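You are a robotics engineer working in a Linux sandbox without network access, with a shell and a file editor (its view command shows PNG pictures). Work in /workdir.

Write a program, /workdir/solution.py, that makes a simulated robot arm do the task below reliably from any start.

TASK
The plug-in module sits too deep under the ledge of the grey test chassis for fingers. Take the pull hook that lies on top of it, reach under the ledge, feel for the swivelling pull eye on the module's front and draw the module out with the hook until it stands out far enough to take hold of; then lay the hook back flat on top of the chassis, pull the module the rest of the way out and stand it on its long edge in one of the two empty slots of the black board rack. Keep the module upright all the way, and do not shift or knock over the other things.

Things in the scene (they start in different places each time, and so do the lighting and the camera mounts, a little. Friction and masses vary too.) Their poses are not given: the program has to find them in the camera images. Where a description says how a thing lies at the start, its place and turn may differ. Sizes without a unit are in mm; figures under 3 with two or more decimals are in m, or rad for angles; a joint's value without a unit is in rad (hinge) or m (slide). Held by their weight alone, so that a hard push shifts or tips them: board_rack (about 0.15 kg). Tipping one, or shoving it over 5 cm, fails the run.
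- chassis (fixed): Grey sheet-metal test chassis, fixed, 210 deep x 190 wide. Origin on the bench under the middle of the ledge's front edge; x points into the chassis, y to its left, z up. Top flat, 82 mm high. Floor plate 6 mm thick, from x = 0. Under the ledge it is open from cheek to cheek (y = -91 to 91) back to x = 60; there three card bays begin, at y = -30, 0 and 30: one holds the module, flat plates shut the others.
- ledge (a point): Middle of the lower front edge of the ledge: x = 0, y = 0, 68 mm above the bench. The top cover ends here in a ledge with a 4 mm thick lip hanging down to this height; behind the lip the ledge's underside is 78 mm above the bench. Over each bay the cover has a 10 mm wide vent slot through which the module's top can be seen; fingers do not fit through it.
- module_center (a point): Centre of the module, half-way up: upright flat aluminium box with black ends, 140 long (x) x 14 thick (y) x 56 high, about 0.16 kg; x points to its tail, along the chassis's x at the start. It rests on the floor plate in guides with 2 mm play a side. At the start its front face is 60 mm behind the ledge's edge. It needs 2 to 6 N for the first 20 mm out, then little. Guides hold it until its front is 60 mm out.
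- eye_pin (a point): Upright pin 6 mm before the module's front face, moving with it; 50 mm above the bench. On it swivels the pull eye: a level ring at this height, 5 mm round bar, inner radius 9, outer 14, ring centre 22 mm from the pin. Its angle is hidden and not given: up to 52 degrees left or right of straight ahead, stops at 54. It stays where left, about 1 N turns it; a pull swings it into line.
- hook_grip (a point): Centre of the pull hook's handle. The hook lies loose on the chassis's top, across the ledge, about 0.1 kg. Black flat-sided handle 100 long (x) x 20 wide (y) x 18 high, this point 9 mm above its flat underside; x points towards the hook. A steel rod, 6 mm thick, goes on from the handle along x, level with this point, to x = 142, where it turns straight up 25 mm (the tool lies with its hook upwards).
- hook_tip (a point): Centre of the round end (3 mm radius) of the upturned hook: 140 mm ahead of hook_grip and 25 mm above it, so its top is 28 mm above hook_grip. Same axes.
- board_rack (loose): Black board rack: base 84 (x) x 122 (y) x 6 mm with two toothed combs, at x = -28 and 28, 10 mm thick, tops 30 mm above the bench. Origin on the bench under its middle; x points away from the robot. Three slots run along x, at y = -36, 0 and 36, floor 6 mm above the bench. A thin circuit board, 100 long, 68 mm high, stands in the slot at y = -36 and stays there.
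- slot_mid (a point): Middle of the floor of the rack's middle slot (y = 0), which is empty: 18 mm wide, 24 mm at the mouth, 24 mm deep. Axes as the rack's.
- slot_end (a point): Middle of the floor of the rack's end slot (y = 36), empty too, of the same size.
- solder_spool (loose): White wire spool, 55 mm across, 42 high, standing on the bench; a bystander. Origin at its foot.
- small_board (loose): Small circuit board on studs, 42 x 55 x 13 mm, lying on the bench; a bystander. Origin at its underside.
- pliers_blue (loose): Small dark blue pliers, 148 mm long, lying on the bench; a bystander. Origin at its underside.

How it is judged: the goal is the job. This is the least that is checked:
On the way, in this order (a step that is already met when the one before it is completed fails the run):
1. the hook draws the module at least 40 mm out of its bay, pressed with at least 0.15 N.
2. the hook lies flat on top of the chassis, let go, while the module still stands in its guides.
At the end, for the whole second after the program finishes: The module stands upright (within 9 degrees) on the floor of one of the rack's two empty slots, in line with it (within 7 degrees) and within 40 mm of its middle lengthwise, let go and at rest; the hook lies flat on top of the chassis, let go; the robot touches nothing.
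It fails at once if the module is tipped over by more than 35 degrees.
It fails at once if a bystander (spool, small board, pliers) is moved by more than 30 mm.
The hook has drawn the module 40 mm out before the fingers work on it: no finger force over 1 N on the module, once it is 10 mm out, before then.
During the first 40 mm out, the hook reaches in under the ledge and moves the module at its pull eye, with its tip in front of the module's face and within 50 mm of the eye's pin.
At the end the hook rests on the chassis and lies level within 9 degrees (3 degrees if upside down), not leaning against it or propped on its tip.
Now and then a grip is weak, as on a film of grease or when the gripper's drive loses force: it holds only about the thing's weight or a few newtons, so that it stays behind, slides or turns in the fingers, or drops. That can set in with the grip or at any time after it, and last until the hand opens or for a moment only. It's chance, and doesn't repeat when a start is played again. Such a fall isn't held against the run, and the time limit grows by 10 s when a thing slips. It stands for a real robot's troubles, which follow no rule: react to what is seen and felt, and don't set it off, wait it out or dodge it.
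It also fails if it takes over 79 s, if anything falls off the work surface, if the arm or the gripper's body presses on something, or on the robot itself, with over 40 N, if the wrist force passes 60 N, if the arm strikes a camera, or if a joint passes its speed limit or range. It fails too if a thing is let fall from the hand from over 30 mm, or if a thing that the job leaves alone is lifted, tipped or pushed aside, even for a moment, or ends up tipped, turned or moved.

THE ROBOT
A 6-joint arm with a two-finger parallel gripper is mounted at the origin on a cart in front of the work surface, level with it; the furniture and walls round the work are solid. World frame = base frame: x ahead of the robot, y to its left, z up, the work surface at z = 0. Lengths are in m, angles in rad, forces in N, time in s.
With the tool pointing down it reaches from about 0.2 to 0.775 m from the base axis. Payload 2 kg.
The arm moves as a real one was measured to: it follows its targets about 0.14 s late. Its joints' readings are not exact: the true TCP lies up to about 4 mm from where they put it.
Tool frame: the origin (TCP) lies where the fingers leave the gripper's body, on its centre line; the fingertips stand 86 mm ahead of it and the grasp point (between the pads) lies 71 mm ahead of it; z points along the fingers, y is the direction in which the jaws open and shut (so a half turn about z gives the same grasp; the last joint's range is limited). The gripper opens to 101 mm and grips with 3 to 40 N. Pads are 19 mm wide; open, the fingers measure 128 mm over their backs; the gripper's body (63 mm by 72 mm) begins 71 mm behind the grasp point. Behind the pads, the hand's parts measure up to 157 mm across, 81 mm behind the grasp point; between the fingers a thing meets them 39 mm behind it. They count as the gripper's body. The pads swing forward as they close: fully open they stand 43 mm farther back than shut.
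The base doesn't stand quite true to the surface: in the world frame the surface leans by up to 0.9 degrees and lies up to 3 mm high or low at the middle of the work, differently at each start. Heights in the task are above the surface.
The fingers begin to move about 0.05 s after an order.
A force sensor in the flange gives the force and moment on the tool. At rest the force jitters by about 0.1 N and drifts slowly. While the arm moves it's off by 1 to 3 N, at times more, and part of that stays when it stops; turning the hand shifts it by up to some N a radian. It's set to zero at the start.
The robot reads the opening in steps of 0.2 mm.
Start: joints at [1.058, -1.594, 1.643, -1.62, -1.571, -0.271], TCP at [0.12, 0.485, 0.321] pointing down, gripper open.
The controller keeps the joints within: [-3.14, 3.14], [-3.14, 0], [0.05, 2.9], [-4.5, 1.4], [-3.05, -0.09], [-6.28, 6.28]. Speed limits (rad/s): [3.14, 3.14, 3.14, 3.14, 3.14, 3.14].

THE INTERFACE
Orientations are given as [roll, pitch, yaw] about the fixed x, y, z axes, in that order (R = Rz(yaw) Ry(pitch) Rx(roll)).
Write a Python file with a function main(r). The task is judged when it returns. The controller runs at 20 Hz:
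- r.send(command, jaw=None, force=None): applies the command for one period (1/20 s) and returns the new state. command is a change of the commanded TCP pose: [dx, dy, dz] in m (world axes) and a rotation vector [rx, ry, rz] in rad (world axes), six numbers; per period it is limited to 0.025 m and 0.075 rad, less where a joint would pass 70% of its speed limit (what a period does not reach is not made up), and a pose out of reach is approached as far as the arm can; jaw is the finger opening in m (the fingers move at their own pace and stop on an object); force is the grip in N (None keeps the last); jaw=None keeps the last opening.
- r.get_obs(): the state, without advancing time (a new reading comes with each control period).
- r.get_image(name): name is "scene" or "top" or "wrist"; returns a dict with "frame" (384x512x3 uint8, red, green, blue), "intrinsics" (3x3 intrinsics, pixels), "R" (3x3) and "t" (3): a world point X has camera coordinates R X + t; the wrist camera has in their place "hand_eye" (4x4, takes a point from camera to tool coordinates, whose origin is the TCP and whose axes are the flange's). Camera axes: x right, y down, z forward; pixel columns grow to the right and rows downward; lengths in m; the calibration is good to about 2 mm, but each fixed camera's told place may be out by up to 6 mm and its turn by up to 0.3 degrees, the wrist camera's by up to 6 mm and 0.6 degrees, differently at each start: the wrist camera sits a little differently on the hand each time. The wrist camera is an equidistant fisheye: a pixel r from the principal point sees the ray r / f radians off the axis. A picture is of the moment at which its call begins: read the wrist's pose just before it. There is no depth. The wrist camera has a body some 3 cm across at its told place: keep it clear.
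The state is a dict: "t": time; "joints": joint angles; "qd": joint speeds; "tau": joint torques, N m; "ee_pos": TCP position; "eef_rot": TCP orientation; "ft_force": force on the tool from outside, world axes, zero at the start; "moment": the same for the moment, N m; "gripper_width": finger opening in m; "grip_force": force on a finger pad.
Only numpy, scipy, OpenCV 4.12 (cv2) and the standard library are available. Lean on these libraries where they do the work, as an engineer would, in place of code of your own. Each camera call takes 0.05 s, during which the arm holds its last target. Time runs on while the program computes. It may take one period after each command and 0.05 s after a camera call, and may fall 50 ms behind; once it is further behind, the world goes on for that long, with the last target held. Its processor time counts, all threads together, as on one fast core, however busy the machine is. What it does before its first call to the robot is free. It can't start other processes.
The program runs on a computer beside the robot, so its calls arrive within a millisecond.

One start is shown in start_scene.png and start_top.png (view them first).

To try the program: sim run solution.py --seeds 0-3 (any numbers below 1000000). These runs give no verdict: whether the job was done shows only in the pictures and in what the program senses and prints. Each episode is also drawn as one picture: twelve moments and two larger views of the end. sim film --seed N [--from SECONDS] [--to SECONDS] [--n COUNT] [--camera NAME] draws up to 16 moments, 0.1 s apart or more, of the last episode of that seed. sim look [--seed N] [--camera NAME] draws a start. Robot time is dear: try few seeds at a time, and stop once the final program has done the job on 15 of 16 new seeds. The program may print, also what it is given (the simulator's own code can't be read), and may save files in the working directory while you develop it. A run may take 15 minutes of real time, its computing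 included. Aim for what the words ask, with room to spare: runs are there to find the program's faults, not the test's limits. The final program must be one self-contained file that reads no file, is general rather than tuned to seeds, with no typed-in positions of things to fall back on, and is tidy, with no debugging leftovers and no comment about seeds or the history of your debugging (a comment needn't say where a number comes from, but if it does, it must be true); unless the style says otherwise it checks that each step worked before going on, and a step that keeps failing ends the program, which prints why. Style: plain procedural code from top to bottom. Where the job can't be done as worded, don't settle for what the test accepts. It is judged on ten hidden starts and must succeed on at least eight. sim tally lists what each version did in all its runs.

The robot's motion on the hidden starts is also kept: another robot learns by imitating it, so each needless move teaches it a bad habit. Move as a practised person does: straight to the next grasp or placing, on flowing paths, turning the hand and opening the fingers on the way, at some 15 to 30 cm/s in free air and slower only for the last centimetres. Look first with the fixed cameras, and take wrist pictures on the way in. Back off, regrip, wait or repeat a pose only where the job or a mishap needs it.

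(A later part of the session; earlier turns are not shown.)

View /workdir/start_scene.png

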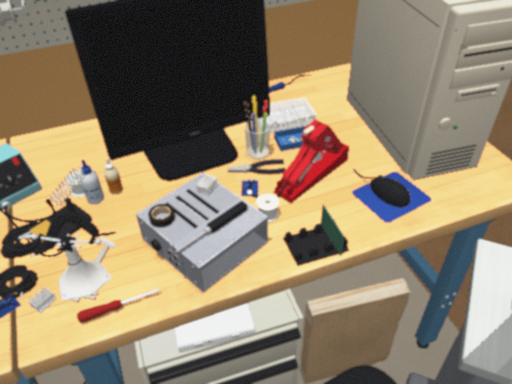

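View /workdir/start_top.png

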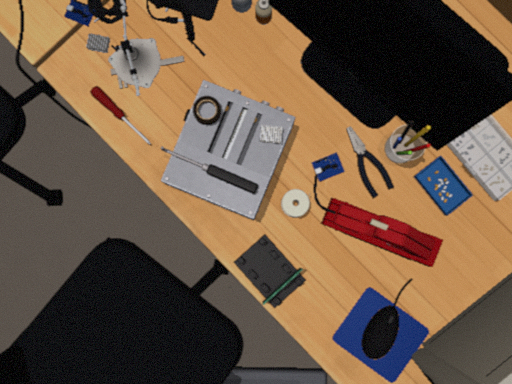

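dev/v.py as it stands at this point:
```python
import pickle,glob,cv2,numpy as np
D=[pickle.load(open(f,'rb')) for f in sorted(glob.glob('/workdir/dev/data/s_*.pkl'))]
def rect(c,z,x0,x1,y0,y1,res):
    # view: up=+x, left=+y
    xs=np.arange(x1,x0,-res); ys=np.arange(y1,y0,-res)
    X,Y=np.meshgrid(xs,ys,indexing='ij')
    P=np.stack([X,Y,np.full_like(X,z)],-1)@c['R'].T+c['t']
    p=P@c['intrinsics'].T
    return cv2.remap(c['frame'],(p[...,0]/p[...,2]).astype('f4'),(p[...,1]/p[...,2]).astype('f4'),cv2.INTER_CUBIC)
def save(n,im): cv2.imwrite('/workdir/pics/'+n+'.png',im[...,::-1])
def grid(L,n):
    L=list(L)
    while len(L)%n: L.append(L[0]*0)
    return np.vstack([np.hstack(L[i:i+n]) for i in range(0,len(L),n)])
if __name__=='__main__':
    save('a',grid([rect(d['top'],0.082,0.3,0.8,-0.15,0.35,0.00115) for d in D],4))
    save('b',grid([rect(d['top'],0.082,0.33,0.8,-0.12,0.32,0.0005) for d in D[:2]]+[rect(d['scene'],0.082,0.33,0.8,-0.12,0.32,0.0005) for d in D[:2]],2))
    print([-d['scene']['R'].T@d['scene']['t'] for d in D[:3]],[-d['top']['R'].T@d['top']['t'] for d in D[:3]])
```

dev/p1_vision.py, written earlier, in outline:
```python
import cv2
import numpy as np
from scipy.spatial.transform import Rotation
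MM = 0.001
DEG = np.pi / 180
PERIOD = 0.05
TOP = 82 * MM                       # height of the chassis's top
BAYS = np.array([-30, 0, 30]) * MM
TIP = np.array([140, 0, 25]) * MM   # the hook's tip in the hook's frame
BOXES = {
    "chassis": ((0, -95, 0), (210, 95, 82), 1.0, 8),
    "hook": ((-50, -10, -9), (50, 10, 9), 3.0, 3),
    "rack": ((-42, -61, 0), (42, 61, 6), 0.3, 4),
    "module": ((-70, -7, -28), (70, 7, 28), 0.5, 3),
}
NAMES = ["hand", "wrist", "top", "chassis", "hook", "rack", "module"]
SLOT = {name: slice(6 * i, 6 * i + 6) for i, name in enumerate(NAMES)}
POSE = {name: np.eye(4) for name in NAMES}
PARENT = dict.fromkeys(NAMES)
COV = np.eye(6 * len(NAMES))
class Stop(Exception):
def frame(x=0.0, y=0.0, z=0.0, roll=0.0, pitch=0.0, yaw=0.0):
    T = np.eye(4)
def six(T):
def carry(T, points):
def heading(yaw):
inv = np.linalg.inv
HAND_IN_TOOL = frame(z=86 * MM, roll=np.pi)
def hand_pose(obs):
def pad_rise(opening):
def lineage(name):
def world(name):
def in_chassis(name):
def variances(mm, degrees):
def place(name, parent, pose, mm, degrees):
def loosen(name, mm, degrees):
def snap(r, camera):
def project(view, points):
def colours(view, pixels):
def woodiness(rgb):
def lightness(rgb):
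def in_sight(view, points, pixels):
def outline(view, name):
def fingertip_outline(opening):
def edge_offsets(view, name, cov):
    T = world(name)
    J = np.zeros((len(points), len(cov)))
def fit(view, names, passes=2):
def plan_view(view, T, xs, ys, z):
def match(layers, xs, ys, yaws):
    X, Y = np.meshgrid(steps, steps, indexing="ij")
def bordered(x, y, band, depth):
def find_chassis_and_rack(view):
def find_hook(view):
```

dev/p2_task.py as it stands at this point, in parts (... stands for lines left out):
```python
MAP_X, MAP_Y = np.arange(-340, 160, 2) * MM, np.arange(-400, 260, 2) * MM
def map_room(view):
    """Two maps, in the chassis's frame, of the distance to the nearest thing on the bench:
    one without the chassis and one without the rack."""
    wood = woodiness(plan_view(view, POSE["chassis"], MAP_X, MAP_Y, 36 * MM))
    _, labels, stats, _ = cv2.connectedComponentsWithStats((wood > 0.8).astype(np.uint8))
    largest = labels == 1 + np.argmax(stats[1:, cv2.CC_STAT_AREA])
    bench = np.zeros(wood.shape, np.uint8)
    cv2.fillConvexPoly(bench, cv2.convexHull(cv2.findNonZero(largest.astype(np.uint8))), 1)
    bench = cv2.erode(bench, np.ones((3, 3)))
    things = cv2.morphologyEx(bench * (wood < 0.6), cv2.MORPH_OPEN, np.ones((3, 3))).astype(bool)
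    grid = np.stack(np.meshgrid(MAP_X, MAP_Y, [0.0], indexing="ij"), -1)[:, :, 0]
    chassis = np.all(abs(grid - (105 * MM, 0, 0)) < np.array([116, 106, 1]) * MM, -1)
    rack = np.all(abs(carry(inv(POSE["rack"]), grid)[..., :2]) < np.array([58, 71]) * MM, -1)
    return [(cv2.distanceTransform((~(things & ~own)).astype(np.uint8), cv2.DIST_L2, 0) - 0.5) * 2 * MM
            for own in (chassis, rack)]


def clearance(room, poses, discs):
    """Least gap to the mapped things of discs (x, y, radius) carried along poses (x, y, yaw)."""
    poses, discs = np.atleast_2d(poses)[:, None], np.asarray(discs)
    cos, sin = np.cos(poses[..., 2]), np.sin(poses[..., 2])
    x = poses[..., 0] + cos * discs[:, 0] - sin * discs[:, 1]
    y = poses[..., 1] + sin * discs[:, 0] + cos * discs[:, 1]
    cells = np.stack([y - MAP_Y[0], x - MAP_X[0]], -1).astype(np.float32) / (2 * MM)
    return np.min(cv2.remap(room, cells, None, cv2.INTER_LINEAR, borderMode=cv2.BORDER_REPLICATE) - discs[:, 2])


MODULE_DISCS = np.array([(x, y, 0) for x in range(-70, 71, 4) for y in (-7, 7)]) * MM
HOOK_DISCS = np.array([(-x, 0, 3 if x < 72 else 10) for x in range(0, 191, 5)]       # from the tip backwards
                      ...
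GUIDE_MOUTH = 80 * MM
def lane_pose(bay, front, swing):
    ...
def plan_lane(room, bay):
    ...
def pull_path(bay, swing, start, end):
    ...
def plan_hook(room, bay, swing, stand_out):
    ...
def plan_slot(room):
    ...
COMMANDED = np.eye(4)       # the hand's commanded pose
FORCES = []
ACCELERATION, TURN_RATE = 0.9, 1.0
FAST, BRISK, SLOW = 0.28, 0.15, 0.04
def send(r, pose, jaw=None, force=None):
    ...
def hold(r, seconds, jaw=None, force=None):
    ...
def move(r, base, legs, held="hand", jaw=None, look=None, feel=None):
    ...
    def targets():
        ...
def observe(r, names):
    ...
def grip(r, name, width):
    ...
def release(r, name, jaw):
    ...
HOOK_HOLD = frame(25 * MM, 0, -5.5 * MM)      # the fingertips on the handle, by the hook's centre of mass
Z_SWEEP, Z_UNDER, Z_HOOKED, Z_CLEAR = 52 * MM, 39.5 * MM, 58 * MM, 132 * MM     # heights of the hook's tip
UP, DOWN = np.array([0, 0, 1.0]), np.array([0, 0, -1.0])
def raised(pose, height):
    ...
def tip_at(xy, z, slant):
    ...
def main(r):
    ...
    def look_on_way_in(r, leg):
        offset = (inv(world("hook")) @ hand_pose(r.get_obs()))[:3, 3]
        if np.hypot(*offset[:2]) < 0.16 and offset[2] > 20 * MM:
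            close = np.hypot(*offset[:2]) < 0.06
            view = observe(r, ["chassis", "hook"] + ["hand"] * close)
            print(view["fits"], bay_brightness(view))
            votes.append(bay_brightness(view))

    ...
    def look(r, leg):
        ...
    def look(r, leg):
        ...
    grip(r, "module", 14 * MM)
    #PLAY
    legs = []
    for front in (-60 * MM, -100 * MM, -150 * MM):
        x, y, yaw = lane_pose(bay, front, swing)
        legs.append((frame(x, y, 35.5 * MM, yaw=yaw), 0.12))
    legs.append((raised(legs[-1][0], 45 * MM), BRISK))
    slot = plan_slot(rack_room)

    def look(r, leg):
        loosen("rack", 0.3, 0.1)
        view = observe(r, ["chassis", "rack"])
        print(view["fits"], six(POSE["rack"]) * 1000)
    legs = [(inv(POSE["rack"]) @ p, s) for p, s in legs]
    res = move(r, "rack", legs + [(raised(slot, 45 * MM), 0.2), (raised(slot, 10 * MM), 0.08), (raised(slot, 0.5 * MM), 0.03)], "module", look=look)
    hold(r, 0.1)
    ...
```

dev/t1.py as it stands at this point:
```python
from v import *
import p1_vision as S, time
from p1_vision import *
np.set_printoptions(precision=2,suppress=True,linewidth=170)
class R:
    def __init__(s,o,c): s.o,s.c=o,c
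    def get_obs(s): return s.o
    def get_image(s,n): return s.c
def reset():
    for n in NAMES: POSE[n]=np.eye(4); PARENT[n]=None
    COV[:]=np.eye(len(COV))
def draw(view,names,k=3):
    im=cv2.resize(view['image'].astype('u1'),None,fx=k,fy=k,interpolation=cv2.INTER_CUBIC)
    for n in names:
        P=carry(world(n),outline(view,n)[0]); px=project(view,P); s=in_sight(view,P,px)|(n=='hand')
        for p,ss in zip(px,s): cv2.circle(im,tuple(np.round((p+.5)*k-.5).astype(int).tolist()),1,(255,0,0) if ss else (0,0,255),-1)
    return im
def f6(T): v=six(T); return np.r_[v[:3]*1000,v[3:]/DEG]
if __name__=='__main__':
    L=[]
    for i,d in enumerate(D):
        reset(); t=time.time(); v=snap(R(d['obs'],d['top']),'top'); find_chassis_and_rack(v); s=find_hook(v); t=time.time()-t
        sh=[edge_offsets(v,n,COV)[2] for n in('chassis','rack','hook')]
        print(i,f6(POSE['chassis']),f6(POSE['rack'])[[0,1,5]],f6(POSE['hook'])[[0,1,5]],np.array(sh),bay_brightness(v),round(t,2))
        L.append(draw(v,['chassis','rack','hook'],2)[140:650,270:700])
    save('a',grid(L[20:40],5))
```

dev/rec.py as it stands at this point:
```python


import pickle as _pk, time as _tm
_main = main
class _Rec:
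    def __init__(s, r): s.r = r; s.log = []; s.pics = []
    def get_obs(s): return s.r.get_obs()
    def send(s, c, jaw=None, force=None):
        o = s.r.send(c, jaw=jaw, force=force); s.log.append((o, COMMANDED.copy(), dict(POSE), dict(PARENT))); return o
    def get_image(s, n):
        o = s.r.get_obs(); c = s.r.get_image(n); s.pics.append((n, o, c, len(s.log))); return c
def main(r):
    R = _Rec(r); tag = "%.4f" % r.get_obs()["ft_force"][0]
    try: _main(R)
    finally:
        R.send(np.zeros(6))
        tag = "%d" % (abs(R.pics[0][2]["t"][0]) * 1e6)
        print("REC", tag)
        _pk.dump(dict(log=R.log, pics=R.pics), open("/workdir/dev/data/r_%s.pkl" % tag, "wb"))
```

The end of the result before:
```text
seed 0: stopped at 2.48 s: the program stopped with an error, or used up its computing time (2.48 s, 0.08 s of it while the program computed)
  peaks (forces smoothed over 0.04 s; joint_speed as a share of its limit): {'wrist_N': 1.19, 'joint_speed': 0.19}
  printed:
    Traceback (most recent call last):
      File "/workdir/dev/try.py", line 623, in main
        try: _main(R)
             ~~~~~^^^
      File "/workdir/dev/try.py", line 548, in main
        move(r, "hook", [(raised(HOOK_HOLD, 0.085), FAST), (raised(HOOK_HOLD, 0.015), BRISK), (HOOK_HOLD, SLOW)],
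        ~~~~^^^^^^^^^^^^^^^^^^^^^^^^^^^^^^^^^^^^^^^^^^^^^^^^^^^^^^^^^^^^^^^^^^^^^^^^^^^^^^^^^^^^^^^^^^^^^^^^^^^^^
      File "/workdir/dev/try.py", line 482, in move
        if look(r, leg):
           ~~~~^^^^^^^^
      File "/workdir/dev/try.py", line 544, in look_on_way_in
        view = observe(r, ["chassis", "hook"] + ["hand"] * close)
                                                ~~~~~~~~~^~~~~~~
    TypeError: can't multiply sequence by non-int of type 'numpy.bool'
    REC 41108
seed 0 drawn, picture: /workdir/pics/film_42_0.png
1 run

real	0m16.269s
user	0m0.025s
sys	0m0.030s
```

```bash
cd /workdir/dev; sed -i 's/\["hand"\] \* close/["hand"] * bool(close)/' p2_task.py; cat p1_vision.py p2_task.py rec.py > try.py; cd ..; time sim run dev/try.py --seeds 0
```

```text
seed 0: stopped at 4.01 s: the program stopped with an error, or used up its computing time (4.01 s, 0.11 s of it while the program computed)
  peaks (forces smoothed over 0.04 s; joint_speed as a share of its limit): {'wrist_N': 5.74, 'joint_speed': 0.19}
  printed:
    Traceback (most recent call last):
      File "/workdir/dev/try.py", line 623, in main
        try: _main(R)
             ~~~~~^^^
      File "/workdir/dev/try.py", line 553, in main
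        swing = plan_lane(lane_room, bay)
      File "/workdir/dev/try.py", line 379, in plan_lane
        raise Stop("a bystander blocks the module's only way out and must not be moved")
    program.Stop: a bystander blocks the module's only way out and must not be moved
    {'chassis': np.float64(0.8), 'hook': np.float64(0.5625)} [5.5151205 4.5726485 4.372359 ]
    {'chassis': np.float64(0.8552631578947368), 'hook': np.float64(0.6904761904761905)} [5.5233927 4.5922203 4.227936 ]
    {'chassis': np.float64(0.8857142857142857), 'hook': np.float64(0.8648648648648649), 'hand': np.float64(1.0)} [5.528181  4.4604754 4.5660458]
    {'chassis': np.float64(0.8676470588235294), 'hook': np.float64(0.782608695652174), 'hand': np.float64(1.0)} [5.514595  4.2443013 4.0407014]
    grip 3.9583 0.018336 36.374436020851135
    in hand -0.025148986107355498 0.00023789692061981782 0.005000641744654491 0.0004447531471887256 -6.551554357251424e-05
    REC 41108
seed 0 drawn, picture: /workdir/pics/film_43_0.png
1 run

real	0m21.735s
user	0m0.046s
sys	0m0.004s
```

```bash
cd /workdir/dev; cat > t3.py <<'E'
import sys,re
from v import *
src=open('p1_vision.py').read()+open('p2_task.py').read()
exec(src)
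exec(open('t1.py').read().split("import p1_vision as S, time\nfrom p1_vision import *")[1].split("if __name__")[0])
import time
L=[]
for i,d in enumerate(D):
    reset(); v=snap(R(d['obs'],d['top']),'top'); find_chassis_and_rack(v); find_hook(v)
    t=time.time(); a,b=map_room(v); bay=BAYS[np.argmax(bay_brightness(v))]
    im=plan_view(v,POSE['chassis'],MAP_X,MAP_Y,.036).astype('u1'); im[a<=0]=(255,0,255)
    try:
        sw=plan_lane(a,bay); h=plan_hook(a,bay,sw,.042); print(i,bay,round(sw/DEG),round(h[0]/DEG),h[1],plan_slot(b)[:2,3]*1000,round(time.time()-t,3))
    except Stop as e: print(i,e)
    L.append(im[::-1,::-1])
save('a',grid(L[:3]+L[12:13]+L[16:40],6))
E
python3 t3.py
```

View /workdir/pics/a.png

```text
0 a bystander blocks the module's only way out and must not be moved
lane 0.09200000762939453 0.09305354952812195
hook gap 0.07576841723918915
1 -0.03 0 0 1 [ 0. 36.] 0.075
lane 0.09800000488758087 0.09800000488758087
hook gap 0.07830235970020294
2 0.0 0 0 1 [ 0. 36.] 0.081
lane -0.0010000000474974513 0.010067388415336609
3 there is no room to reach in with the hook
lane 0.078000009059906 0.09117517620325089
hook gap 0.05738194686174393
4 0.0 0 0 1 [-14.  36.] 0.083
lane 0.10600000619888306 0.10989833623170853
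hook gap 0.0892684371471405
5 -0.03 0 0 1 [ 0. 36.] 0.063
6 a bystander blocks the module's only way out and must not be moved
lane 0.06800000369548798 0.06800000369548798
hook gap 0.051740473628044126
7 0.03 0 0 1 [ 0. 36.] 0.065
lane 0.07400000095367432 0.10606317222118378
hook gap 0.0795463980436325
8 -0.03 0 0 1 [ 0. 36.] 0.072
lane 0.09502615034580231 0.09656249731779099
hook gap 0.07142948222160339
9 0.0 0 0 1 [ 0. 36.] 0.073
lane 0.09000000357627869 0.0937361866235733
hook gap 0.07306491446495056
10 -0.03 0 0 1 [ 0. 36.] 0.065
11 a bystander blocks the module's only way out and must not be moved
12 a bystander blocks the module's only way out and must not be moved
lane 0.09000000357627869 0.1028546467423439
hook gap 0.08632106733322144
13 -0.03 0 0 1 [ 0. 36.] 0.069
lane 0.09800000488758087 0.09800000488758087
hook gap 0.0844297022819519
14 0.0 0 0 1 [ 0. 36.] 0.07
lane -0.0010000000474974513 0.024997645989060402
hook gap 0.03085145962238312
15 -0.03 -9 -30 -1 [ 0. 36.] 0.06
16 a bystander blocks the module's only way out and must not be moved
17 a bystander blocks the module's only way out and must not be moved
18 a bystander blocks the module's only way out and must not be moved
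lane 0.06800000369548798 0.06800000369548798
hook gap 0.05100000512599945
19 0.03 0 0 1 [ 0. 36.] 0.067
20 a bystander blocks the module's only way out and must not be moved
lane 0.0020000000949949026 0.03411577269434929
hook gap 0.02020067584514618
21 0.03 -5 -25 -1 [-7. 36.] 0.067
lane -0.0010000000474974513 0.020007167011499405
hook gap 0.011895298518240453
22 0.0 -4 -30 -1 [ 0. 36.] 0.078
23 a bystander blocks the module's only way out and must not be moved
lane 0.03400000184774399 0.0681961327791214
hook gap 0.046990199506282804
24 0.03 0 -10 -1 [ 0. 36.] 0.077
lane -0.0010000000474974513 0.01623743586242199
hook gap 0.011268659055233003
25 -0.03 -11 -35 -1 [ 0. 36.] 0.071
lane 0.06800000369548798 0.06800000369548798
hook gap 0.04969566923379898
26 0.03 0 0 -1 [ 0. 36.] 0.067
27 a bystander blocks the module's only way out and must not be moved
28 a bystander blocks the module's only way out and must not be moved
lane 0.06800000369548798 0.07239800691604614
hook gap 0.05301754412055015
29 0.03 0 0 1 [ 0. 36.] 0.07
lane 0.05400000512599945 0.06898733973503113
hook gap 0.05800000441074371
30 0.0 0 0 -1 [ 0. 36.] 0.079
31 a bystander blocks the module's only way out and must not be moved
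lane 0.052000001072883606 0.06856048107147217
hook gap 0.04473813486099243
32 0.03 0 -5 -1 [ 0. 36.] 0.088
lane -0.0010000000474974513 0.021456794813275337
33 there is no room to reach in with the hook
lane 0.02800000086426735 0.060116540640592575
hook gap 0.037182523429393766
34 0.0 0 -10 -1 [-7. 36.] 0.065
lane 0.09800000488758087 0.09800000488758087
hook gap 0.08199418944120407
35 0.0 0 0 1 [ 0. 36.] 0.064
36 a bystander blocks the module's only way out and must not be moved
lane -0.0010000000474974513 0.010107656940817833
37 there is no room to reach in with the hook
38 a bystander blocks the module's only way out and must not be moved
39 a bystander blocks the module's only way out and must not be moved
```

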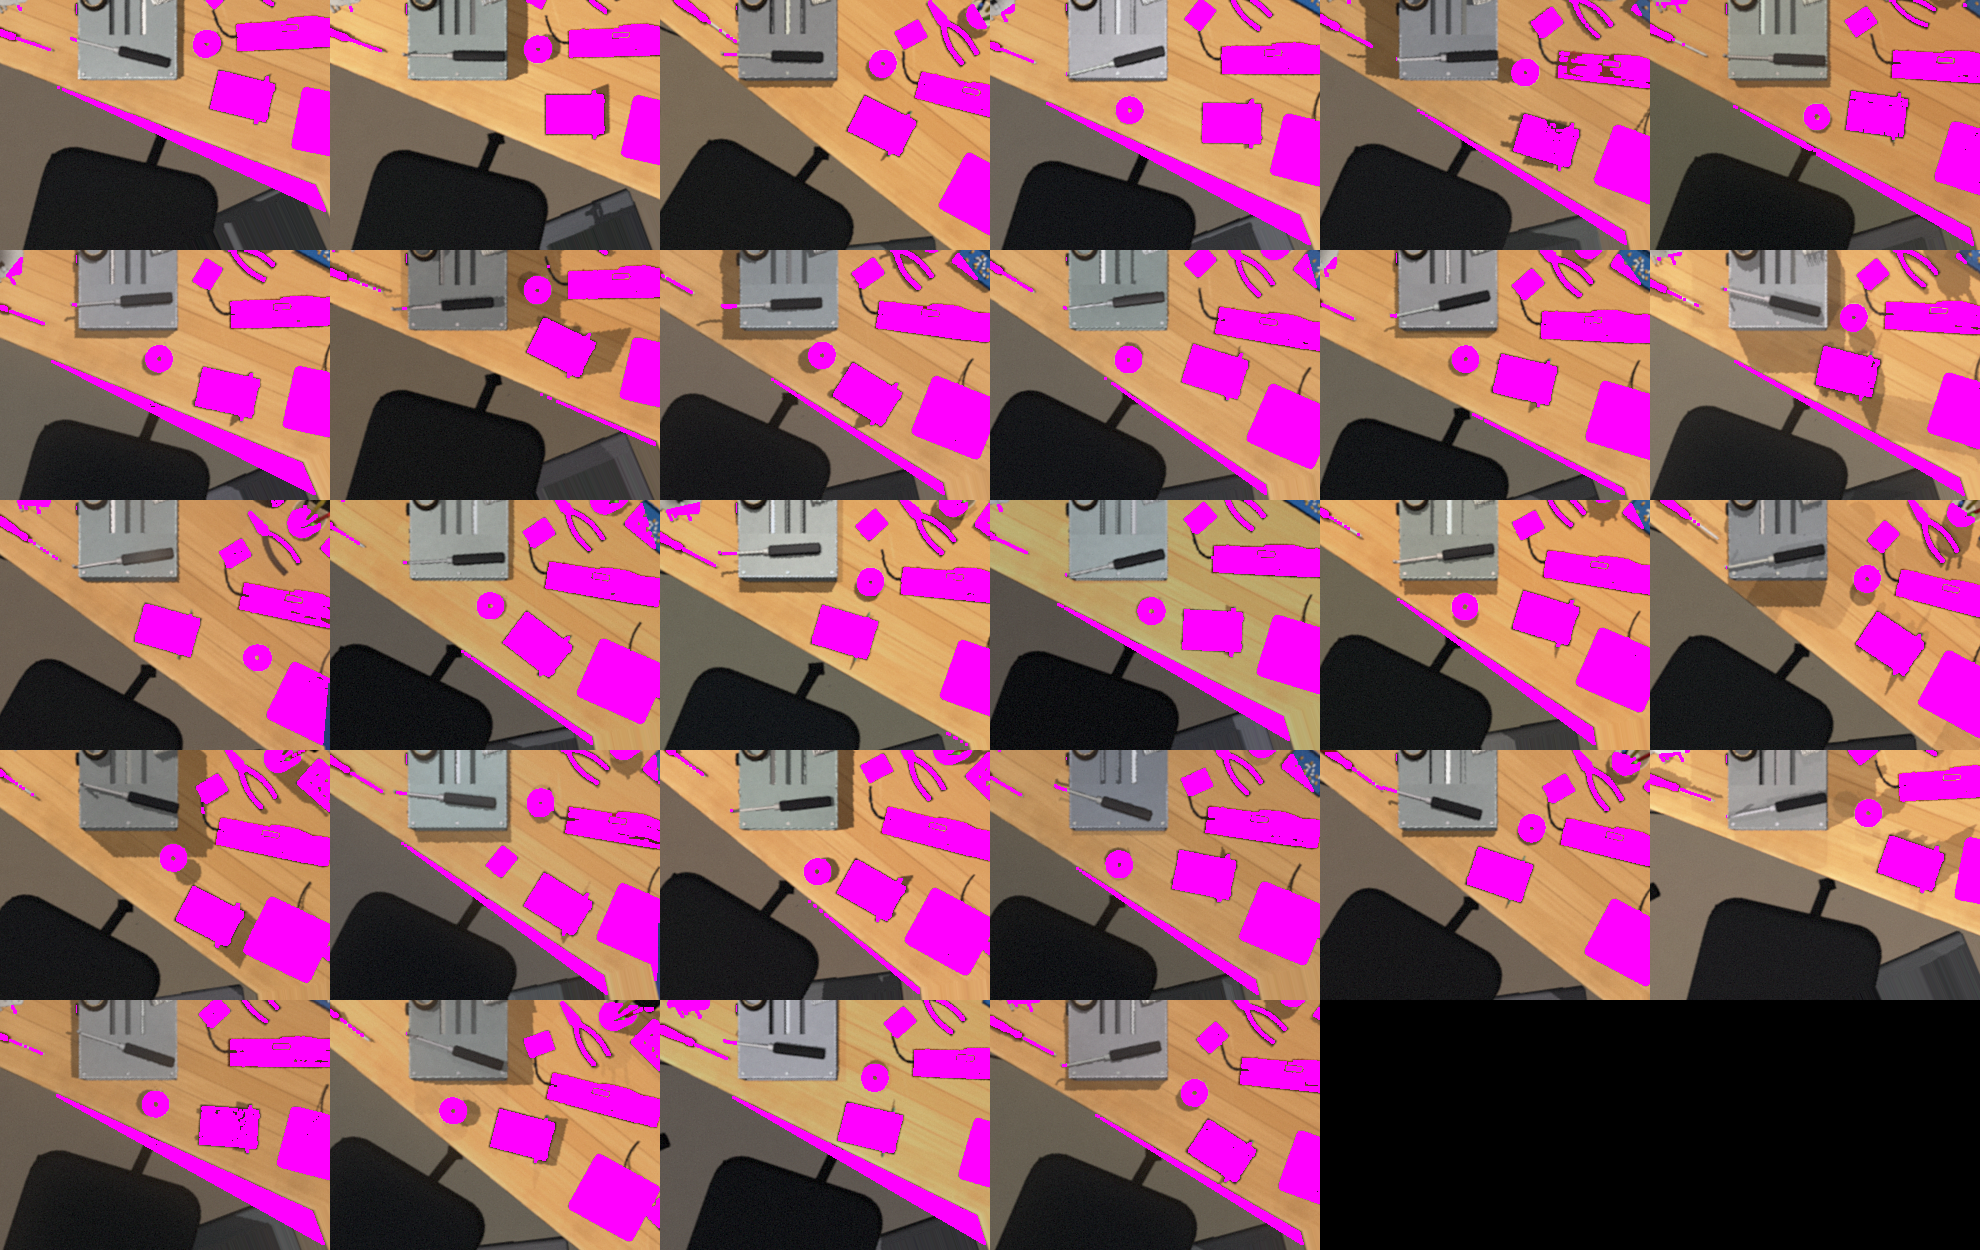

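```bash
cd /workdir/dev; python3 - <<'E'
s=open('p2_task.py').read()
a=s.index("    wood = woodiness(plan_view(view, POSE[\"chassis\"], MAP_X"); b=s.index("def clearance")
s=s[:a]+'''    grid = np.stack(np.meshgrid(MAP_X, MAP_Y, [36 * MM], indexing="ij"), -1)[:, :, 0]
    points = carry(POSE["chassis"], grid)
    pixels = project(view, points)
    wood = woodiness(colours(view, pixels)) * in_sight(view, points, pixels)
    _, labels, stats, _ = cv2.connectedComponentsWithStats((wood > 0.8).astype(np.uint8))
    largest = labels == 1 + np.argmax(stats[1:, cv2.CC_STAT_AREA])
    bench = np.zeros(wood.shape, np.uint8)
    cv2.fillConvexPoly(bench, cv2.convexHull(cv2.findNonZero(largest.astype(np.uint8))), 1)
    bench = cv2.erode(bench, np.ones((7, 7)))
    things = cv2.morphologyEx(bench * (wood < 0.6), cv2.MORPH_OPEN, np.ones((3, 3))).astype(bool)
    in_rack = abs(carry(inv(POSE["rack"]), grid)[..., :2])
    things |= np.all(in_rack < (42 * MM, 61 * MM), -1)
    chassis = np.all(abs(grid[..., :2] - (105 * MM, 0)) < (116 * MM, 106 * MM), -1)
    rack = np.all(in_rack < (58 * MM, 71 * MM), -1)
    return [(cv2.distanceTransform((~(things & ~own)).astype(np.uint8), cv2.DIST_L2, 0) - 0.5) * 2 * MM
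            for own in (chassis, rack)]


'''+s[b:]
open('p2_task.py','w').write(s)
E
python3 t3.py | paste - - - | cut -c1-150;  cat p1_vision.py p2_task.py rec.py > try.py; cd ..; time sim run dev/try.py --seeds 0
```

```text
lane 0.09000000357627869 0.09014008939266205	hook gap 0.07581855219602585	0 -0.03 0 0 1 [ 0. 36.] 0.076
lane 0.09200000762939453 0.09305354952812195	hook gap 0.07576841723918915	1 -0.03 0 0 1 [ 0. 36.] 0.067
lane 0.09800000488758087 0.09800000488758087	hook gap 0.07830235970020294	2 0.0 0 0 1 [ 0. 36.] 0.069
lane 0.06800000369548798 0.06800000369548798	hook gap 0.05557666581869125	3 0.03 0 0 1 [ 0. 36.] 0.07
lane 0.09800000488758087 0.09800000488758087	hook gap 0.08210477632284165	4 0.0 0 0 1 [-14.  36.] 0.07
lane 0.10600000619888306 0.10989833623170853	hook gap 0.0892684371471405	5 -0.03 0 0 1 [ 0. 36.] 0.067
lane 0.09200000762939453 0.09485587477684021	hook gap 0.075000009059906	6 -0.03 0 0 1 [-14.  36.] 0.068
lane 0.06800000369548798 0.06800000369548798	hook gap 0.051740473628044126	7 0.03 0 0 1 [ 0. 36.] 0.069
lane 0.07000000774860382 0.10543086379766464	hook gap 0.07652328771352768	8 -0.03 0 0 -1 [ 0. 36.] 0.072
lane 0.09502615034580231 0.09656249731779099	hook gap 0.07142948222160339	9 0.0 0 0 1 [ 0. 36.] 0.067
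lane 0.09000000357627869 0.0937361866235733	hook gap 0.07306491446495056	10 -0.03 0 0 1 [ 0. 36.] 0.067
lane 0.06800000369548798 0.06800000369548798	hook gap 0.051452691227197644	11 0.03 0 0 1 [ 0. 36.] 0.072
lane -0.0010000000474974513 0.010633465833961964	hook gap 0.002055719055235386	12 0.0 -9 -35 -1 [ 0. 36.] 0.068
lane 0.09000000357627869 0.1028546467423439	hook gap 0.08632106733322144	13 -0.03 0 0 1 [ 0. 36.] 0.067
lane 0.09800000488758087 0.09800000488758087	hook gap 0.0844297022819519	14 0.0 0 0 1 [ 0. 36.] 0.066
lane 0.09200000762939453 0.09518089890480042	hook gap 0.075000009059906	15 -0.03 0 0 1 [ 0. 36.] 0.07
lane 0.0860000029206276 0.09080423414707184	hook gap 0.07254410398006439	16 -0.03 0 0 1 [ 0. 36.] 0.069
lane 0.06800000369548798 0.06903840601444244	hook gap 0.07600000363588333	17 0.03 0 0 -1 [ 0. 36.] 0.07
lane 0.05400000512599945 0.0631696954369545	hook gap 0.03487533193826675	18 0.03 0 0 -1 [ 0. 36.] 0.067
lane 0.06800000369548798 0.06800000369548798	hook gap 0.05100000512599945	19 0.03 0 0 1 [ 0. 36.] 0.067
lane 0.030000001192092896 0.04558035731315613	hook gap 0.034000000476837156	20 0.0 0 -10 -1 [ 0. 36.] 0.067
lane 0.014000000432133675 0.03411577269434929	hook gap 0.018000001579523087	21 0.03 0 -25 -1 [-7. 36.] 0.069
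lane -0.0010000000474974513 0.020007167011499405	hook gap 0.011895298518240453	22 0.0 -4 -30 -1 [ 0. 36.] 0.07
lane 0.03200000151991844 0.061155326664447784	hook gap 0.04238965597748756	23 -0.03 0 -10 -1 [ 0. 36.] 0.071
lane 0.030000001192092896 0.06454943865537643	hook gap 0.04353946310281753	24 0.03 0 -10 -1 [ 0. 36.] 0.072
lane -0.0010000000474974513 0.01623743586242199	hook gap 0.011257452450692654	25 -0.03 -4 -30 -1 [ 0. 36.] 0.071
lane 0.06203174591064453 0.06583869457244873	hook gap 0.04832554262876511	26 0.03 0 0 -1 [ 0. 36.] 0.074
lane -0.0010000000474974513 0.02278665453195572	hook gap 0.013000000759959222	27 -0.03 -4 -30 -1 [ 0. 36.] 0.07
lane -0.0010000000474974513 0.017211204394698143	hook gap 0.01144813795387745	28 0.0 -4 -30 -1 [-7. 36.] 0.067
lane 0.06800000369548798 0.07239800691604614	hook gap 0.05301754412055015	29 0.03 0 0 1 [ 0. 36.] 0.069
lane 0.05400000512599945 0.06898733973503113	hook gap 0.05800000441074371	30 0.0 0 0 -1 [ 0. 36.] 0.073
lane 0.046000003814697266 0.07107999175786972	hook gap 0.050000003099441526	31 0.0 0 -5 -1 [ 0. 36.] 0.07
lane 0.052000001072883606 0.06856048107147217	hook gap 0.04473813486099243	32 0.03 0 -5 -1 [ 0. 36.] 0.073
lane -0.0010000000474974513 0.02334759756922722	33 there is no room to reach in with the hook	lane 0.02200000174343586 0.05759382247924805
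hook gap 0.03462641549110412	34 0.0 0 -15 -1 [-7. 36.] 0.069	lane 0.09800000488758087 0.09800000488758087
hook gap 0.08199418944120407	35 0.0 0 0 1 [ 0. 36.] 0.065	lane -0.0010000000474974513 0.006560155656188726
36 there is no room to reach in with the hook	lane -0.0010000000474974513 0.010107656940817833	37 there is no room to reach in with the hook
lane 0.0860229954123497 0.09579174965620041	hook gap 0.07520749282836914	38 0.0 0 0 1 [-7. 36.] 0.069
lane 0.0860000029206276 0.09372653812170029	hook gap 0.07976235103607178	39 -0.03 0 0 1 [ 0. 36.] 0.068
seed 0: stopped at 19.63 s: the force at the wrist passed 60 N (19.63 s, 0.11 s of it while the program computed)
  peaks (forces smoothed over 0.04 s; joint_speed as a share of its limit): {'wrist_N': 62.07, 'joint_speed': 0.42}
  printed:
    {'chassis': np.float64(0.8), 'hook': np.float64(0.5625)} [5.5151205 4.5726485 4.372359 ]
    {'chassis': np.float64(0.8552631578947368), 'hook': np.float64(0.6904761904761905)} [5.5233927 4.5922203 4.227936 ]
    {'chassis': np.float64(0.8857142857142857), 'hook': np.float64(0.8648648648648649), 'hand': np.float64(1.0)} [5.528181  4.4604754 4.5660458]
    {'chassis': np.float64(0.8676470588235294), 'hook': np.float64(0.782608695652174), 'hand': np.float64(1.0)} [5.514595  4.2443013 4.0407014]
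    grip 3.9583 0.018336 36.374436020851135
    in hand -0.025148986107355498 0.00023789692061981782 0.005000641744654491 0.0004447531471887256 -6.551554357251424e-05
    lane 0.09000000357627869 0.09014008939266205
    hook gap 0.07581855219602585
    plan -0.03 0.0 0.0 1
    sweep felt 8.4083 [ 0.04113038 -0.0271941   0.05196418] 0.0028058950152610486
    rise done 9.7083
    pull done 11.6583
    {'chassis': np.float64(0.8676470588235294), 'module': np.float64(0.05263157894736842)} [ 28.13261827 -31.77449068  34.0149302   -0.87468895   0.04954807
      35.68737749]
    {'chassis': np.float64(0.8484848484848485), 'module': np.float64(0.13924050632911392)} [ 3.10803145e+01 -3.17624321e+01  3.40008285e+01 -1.10474868e+00
     -3.24017684e-03  3.93979074e+01]
    {'chassis': np.float64(0.8363636363636363), 'module': np.float64(0.0)} [ 3.11087467e+01 -3.17580741e+01  3.40006916e+01 -1.09865213e+00
     -3.90959616e-03  3.93178693e+01]
    {'chassis': np.float64(0.7735849056603774), 'module': np.float64(0.0)} [ 3.11404964e+01 -3.17552101e+01  3.40005347e+01 -1.09453332e+00
     -4.60016694e-03  3.92799814e+01]
    {'chassis': np.float64(0.7843137254901961), 'module': np.float64(0.019417475728155338)} [ 3.13346650e+01 -3.16851478e+01  3.40127448e+01 -9.89069085e-01
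      1.65148403e-02  3.79144115e+01]
    {'chassis': np.float64(0.8363636363636363), 'module': np.float64(0.08536585365853659)} [ 31.45465341 -31.13313285  34.02788208  -3.25845441   0.13538646
      43.73238764]
    {'chassis': np.float64(0.75), 'module': np.float64(0.0)} [ 31.45142406 -31.11773418  34.02842479  -3.34941679   0.14042056
      44.00019501]
    {'chassis': np.float64(0.6595744680851063), 'module': np.float64(0.0)} [ 31.44480445 -31.11042601  34.0289414   -3.41226762   0.14424493
      44.23630369]
    grip 17.8583 0.012415 35.05843698978424
    in hand 0.0437198995852065 -9.191561229909828e-05 -0.012285841511825615 0.00035895619990355954 0.00034163356966660695
    {'chassis': np.float64(0.6122448979591837), 'rack': np.float64(0.5961538461538461)} [-3.45700649e+01 -2.29481679e+02 -1.33808615e-01  5.17961352e-02
     -4.47412354e-01 -2.44982975e+02]
    {'chassis': np.float64(0.7555555555555555), 'rack': np.float64(0.7582417582417582)} [-3.45769176e+01 -2.30267727e+02 -4.57528839e-01  1.20665992e-01
     -8.59477286e-01 -2.44031065e+02]
    {'chassis': np.float64(0.9428571428571428), 'rack': np.float64(0.8313253012048193)} [ -34.64034754 -230.98280363   -0.9005632     0.27165667   -0.58714727
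     -243.57477244]
    {'chassis': np.float64(0.9574468085106383), 'rack': np.float64(0.8734177215189873)} [-3.42642278e+01 -2.31437022e+02 -1.23116131e+00  2.03096089e-01
     -3.57005905e-03 -2.44042882e+02]
    {'chassis': np.float64(0.9361702127659575), 'rack': np.float64(0.6730769230769231)} [-3.41840575e+01 -2.31740887e+02 -1.73885960e+00  1.24865798e-01
      8.84838825e-01 -2.44546315e+02]
seed 0 drawn, picture: /workdir/pics/film_44_0.png
1 run

real	1m15.304s
user	0m0.050s
sys	0m0.004s
```

```bash
cd /workdir/dev; cat > show.py <<'E'
import sys
from v import *
exec(open('p1_vision.py').read())
exec(open('t1.py').read().split("import p1_vision as S, time\nfrom p1_vision import *")[1].split("if __name__")[0])
E=pickle.load(open('data/r_%s.pkl'%sys.argv[1],'rb')); t0,t1=float(sys.argv[2]),float(sys.argv[3]); mode=sys.argv[4]; every=int(sys.argv[5]) if len(sys.argv)>5 else 1
if 'l' in mode:
  for o,c,P,Q in E['log'][::every]:
    if t0<=o['t']<=t1:
        C=inv(P['chassis']); H=C@hand_pose(o); held=[n for n in('hook','module') if Q[n]=='hand']
        p=H[:3,3] if not held else carry(H@P[held[0]],TIP if held[0]=='hook' else np.zeros(3))
        print('%.2f'%o['t'],held,p*1000,f6(H)[3:],'F',C[:3,:3]@o['ft_force'],'M',C[:3,:3]@o['moment']*10,'w %.1f g %.0f'%(o['gripper_width']*1000,o['grip_force']))
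if 'p' in mode:
  L=[]
  for n,o,c,i in E['pics']:
    if n=='wrist' and t0<=o['t']<=t1:
        _,_,P,Q=E['log'][min(i,len(E['log'])-1)]; POSE.update(P); PARENT.update(Q); POSE['hand']=hand_pose(o)
        v=dict(camera=n,image=c['frame'].astype('f4'),K=c['intrinsics'],opening=o['gripper_width'])
        im=draw(v,['chassis','rack','hook']+['module']*bool(Q['module']),2); im=cv2.resize(im,(640,480),interpolation=cv2.INTER_AREA); cv2.putText(im,'%.2f'%o['t'],(5,20),0,.7,(255,0,0),2); L.append(im)
  L=L[::every] if 'l' not in mode else L
  print(len(L)); save('a',grid(L[:12],3))
E
python3 show.py 41108 3.6 4.6 l 2;python3 show.py 41108 6.6 12.6 l 2; python3 show.py 41108 17.4 20 l 1;  python3 show.py 41108 10 20 p 2
```

View /workdir/pics/a.png

View /workdir/pics/film_44_0.png

```text
3.61 [] [ 47.58 -10.63  88.17] [-0.    0.02 75.33] F [ 3.7  -0.07 -1.4 ] M [ 0.1  -1.38 -0.17] w 42.0 g 0
3.71 [] [ 47.5  -10.7   86.17] [ 0.    0.02 75.32] F [ 3.89 -0.05 -0.68] M [ 0.19 -1.34 -0.21] w 36.9 g 0
3.81 [] [ 47.52 -10.69  85.66] [-0.    0.01 75.32] F [ 3.81 -0.11 -0.75] M [ 0.14 -1.26 -0.25] w 24.3 g 0
3.91 [] [ 47.79 -10.63  85.98] [-0.06 -0.02 75.32] F [ 3.52 -0.34  4.17] M [-1.41 -0.25 -0.1 ] w 18.3 g 36
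4.01 ['hook'] [ 76.87 100.48 115.98] [-0.06 -0.02 75.32] F [ 3.3  -0.33  4.32] M [-1.34  0.43 -0.15] w 18.3 g 36
0
Traceback (most recent call last):
  File "/workdir/dev/show.py", line 20, in <module>
    print(len(L)); save('a',grid(L[:12],3))
                            ~~~~^^^^^^^^^^
  File "/workdir/dev/v.py", line 14, in grid
    return np.vstack([np.hstack(L[i:i+n]) for i in range(0,len(L),n)])
           ~~~~~~~~~^^^^^^^^^^^^^^^^^^^^^^^^^^^^^^^^^^^^^^^^^^^^^^^^^^
ValueError: need at least one array to concatenate
```

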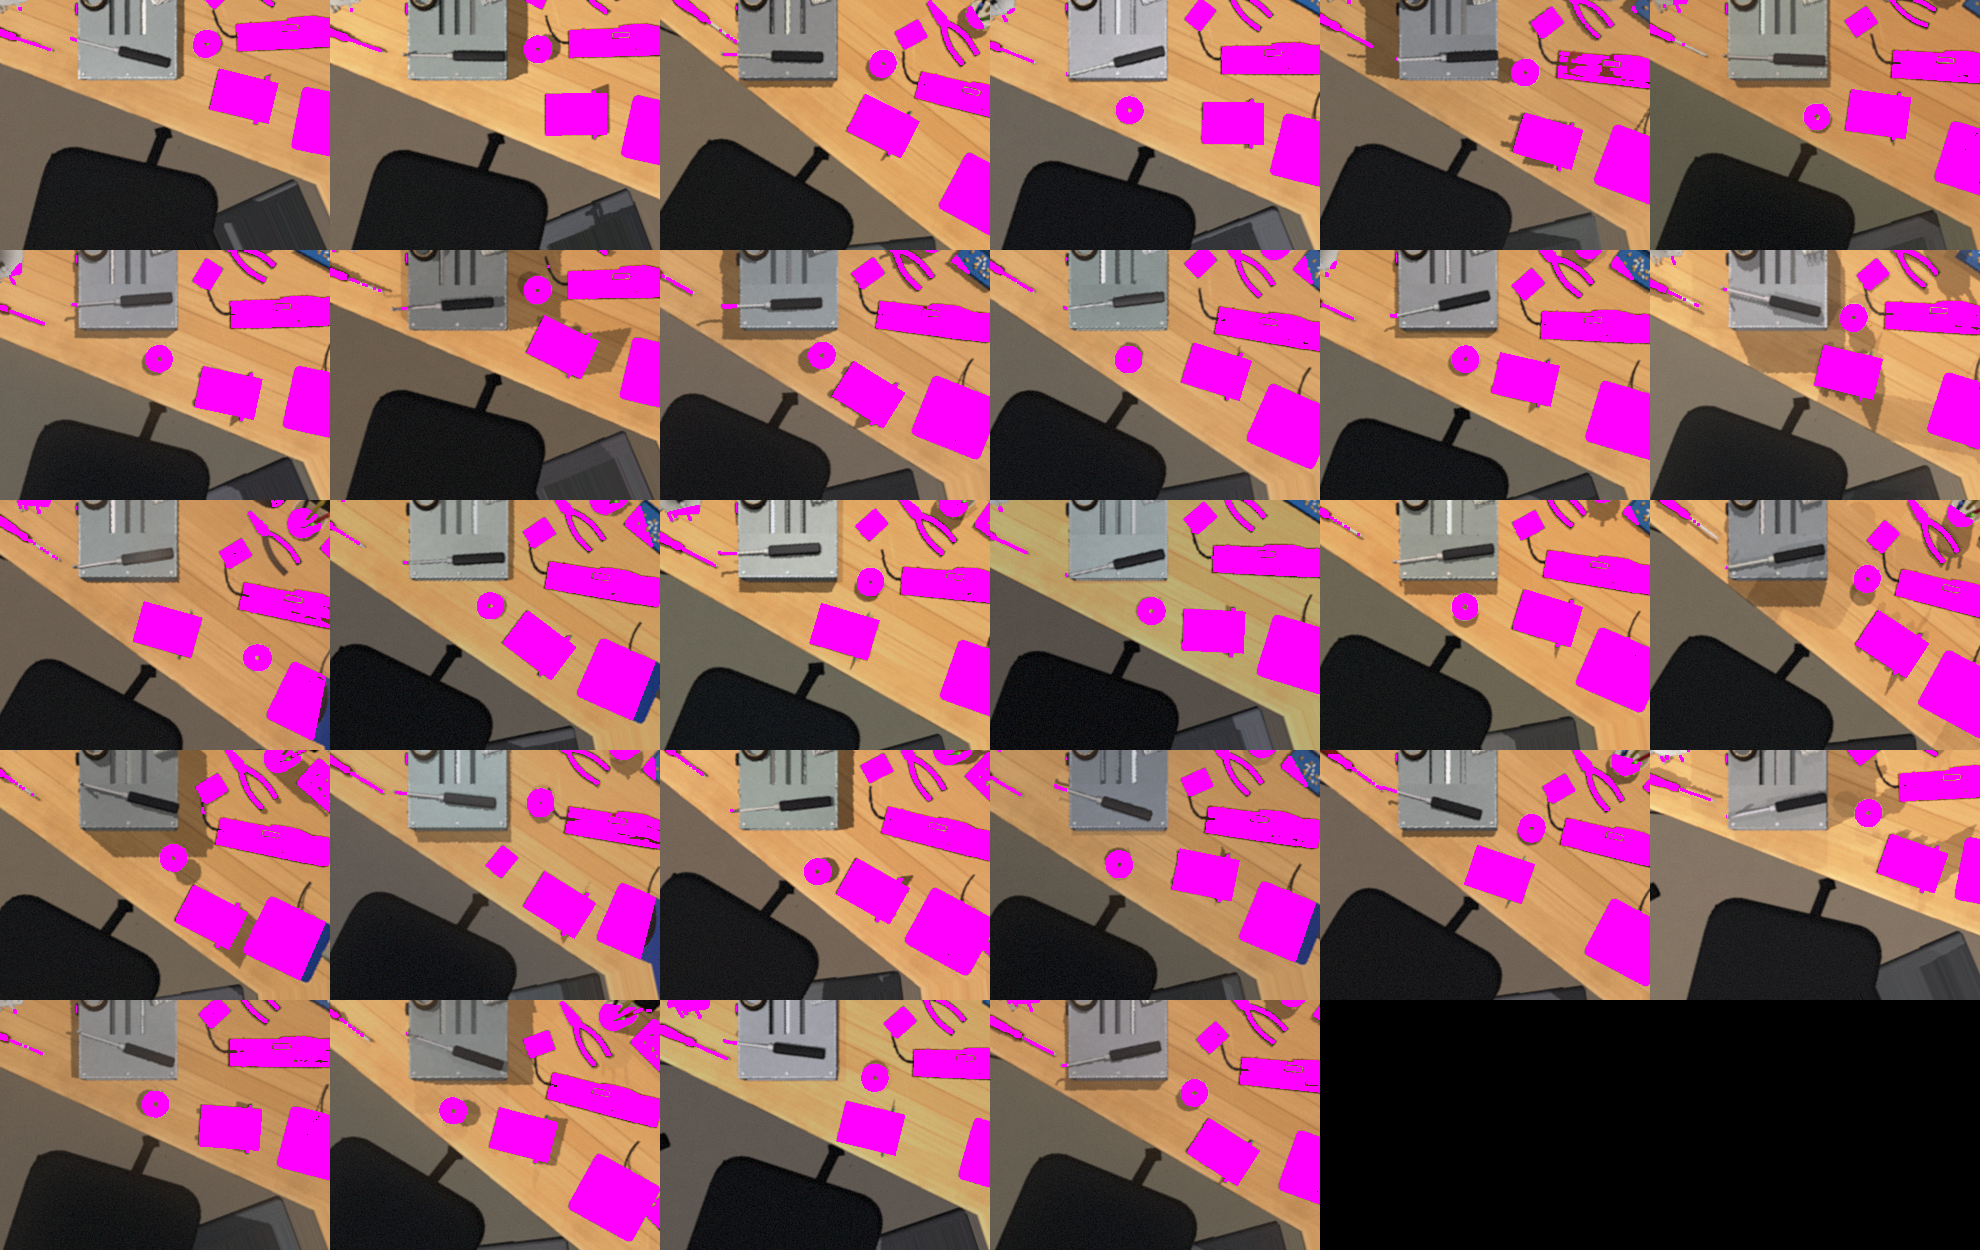

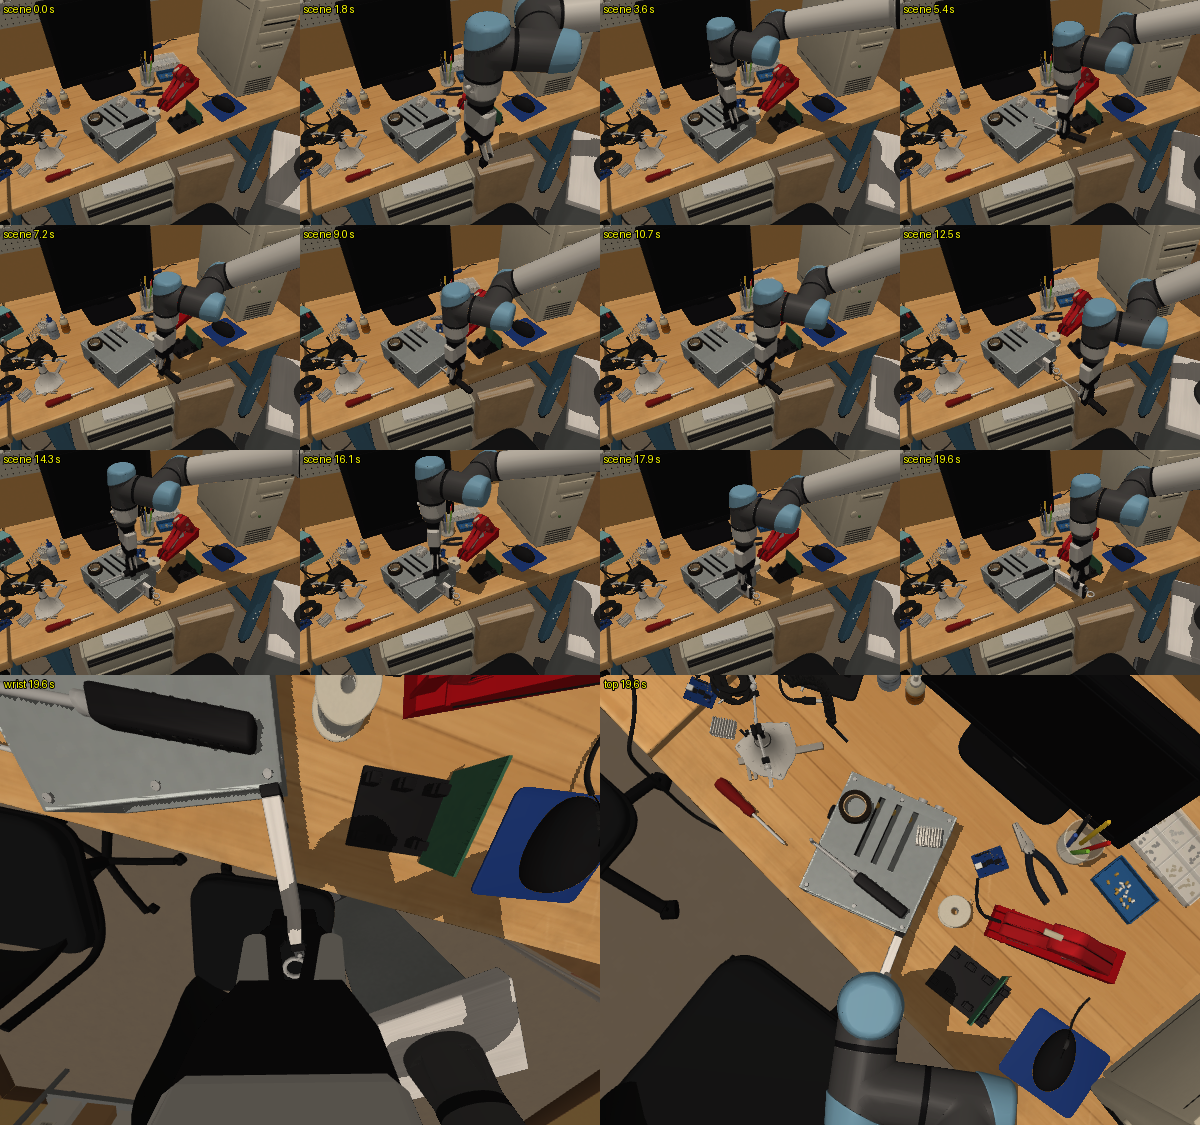

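```bash
cd /workdir/dev; cat > rec.py <<'E'


import pickle as _pk
_main = main
class _Rec:
    def __init__(s, r): s.r = r; s.n = 0; s.f = None
    def get_obs(s): return s.r.get_obs()
    def put(s, x): _pk.dump(x, s.f); s.f.flush()
    def send(s, c, jaw=None, force=None):
        force = WEAK(s, jaw, force)
        o = s.r.send(c, jaw=jaw, force=force); s.put(("log", (o, COMMANDED.copy(), dict(POSE), dict(PARENT)))); s.n += 1; return o
    def get_image(s, n):
        o = s.r.get_obs(); c = s.r.get_image(n)
        if s.f is None:
            tag = "%d" % (abs(c["t"][0]) * 1e6); print("REC", tag); s.f = open("/workdir/dev/data/r_%s.pkl" % tag, "wb")
        s.put(("pics", (n, o, c, s.n))); return c
def WEAK(s, jaw, force): return force
def main(r):
    R = _Rec(r)
    _main(R)
    R.send(np.zeros(6))
E
python3 - <<'E'
s=open('show.py').read()
s=s.replace("E=pickle.load(open('data/r_%s.pkl'%sys.argv[1],'rb'));","E=load(sys.argv[1]);")
open('show.py','w').write(s)
open('v.py','a').write('''
def load(tag):
    E=dict(log=[],pics=[]); f=open('/workdir/dev/data/r_%s.pkl'%tag,'rb')
    while True:
        try: k,x=pickle.load(f)
        except Exception: return E
        E[k].append(x)
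''')
s=open('p2_task.py').read()
s=s.replace("    #PLAY\n",'''    for front in (-.042,-.028,-.056,-.072):
        P=lambda a: frame(.08+max(front+.06,0)/2,bay,.0348,yaw=a)@frame(front+.07-.08-max(front+.06,0)/2)
        for sg in (1,-1):
            move(r,"chassis",[(P(0),.06)],"module"); hold(r,.2)
            res=move(r,"chassis",[(P(sg*a*DEG),.02) for a in (5,10,15,20)],"module",feel=(0,np.array([0,-sg,0]),3.5))
            print("play",front,sg,res,r.get_obs()["t"],six(inv(POSE["chassis"])@COMMANDED@POSE["module"])*[1e3,1e3,1e3,57.3,57.3,57.3])
        move(r,"chassis",[(P(0),.06)],"module")
''')
s=s.replace("    slot = plan_slot(rack_room)\n","    slot = plan_slot(rack_room)\n    legs.append((frame(-.085,-.12,.079),.2))\n")
open('x.py','w').write(open('p1_vision.py').read()+s+open('rec.py').read())
E
cd ..; time sim run dev/x.py --seeds 0 | grep -v "^    {\|^      "
```

```text
seed 0: stopped at 14.62 s: the force at the wrist passed 60 N (14.62 s, 0.11 s of it while the program computed)
  peaks (forces smoothed over 0.04 s; joint_speed as a share of its limit): {'wrist_N': 60.22, 'joint_speed': 0.42}
  printed:
    REC 41108
    grip 3.9583 0.018336 36.374436020851135
    in hand -0.025148986107355498 0.00023789692061981782 0.005000641744654491 0.0004447531471887256 -6.551554357251424e-05
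    lane 0.09000000357627869 0.09014008939266205
    hook gap 0.07581855219602585
    plan -0.03 0.0 0.0 1
    sweep done 8.7083 [ 0.041 -0.021  0.052] 0.009000000000000036
    rise done 9.9083
    pull done 11.8583
seed 0 drawn, picture: /workdir/pics/film_45_0.png
1 run

real	1m39.833s
user	0m0.040s
sys	0m0.013s
```

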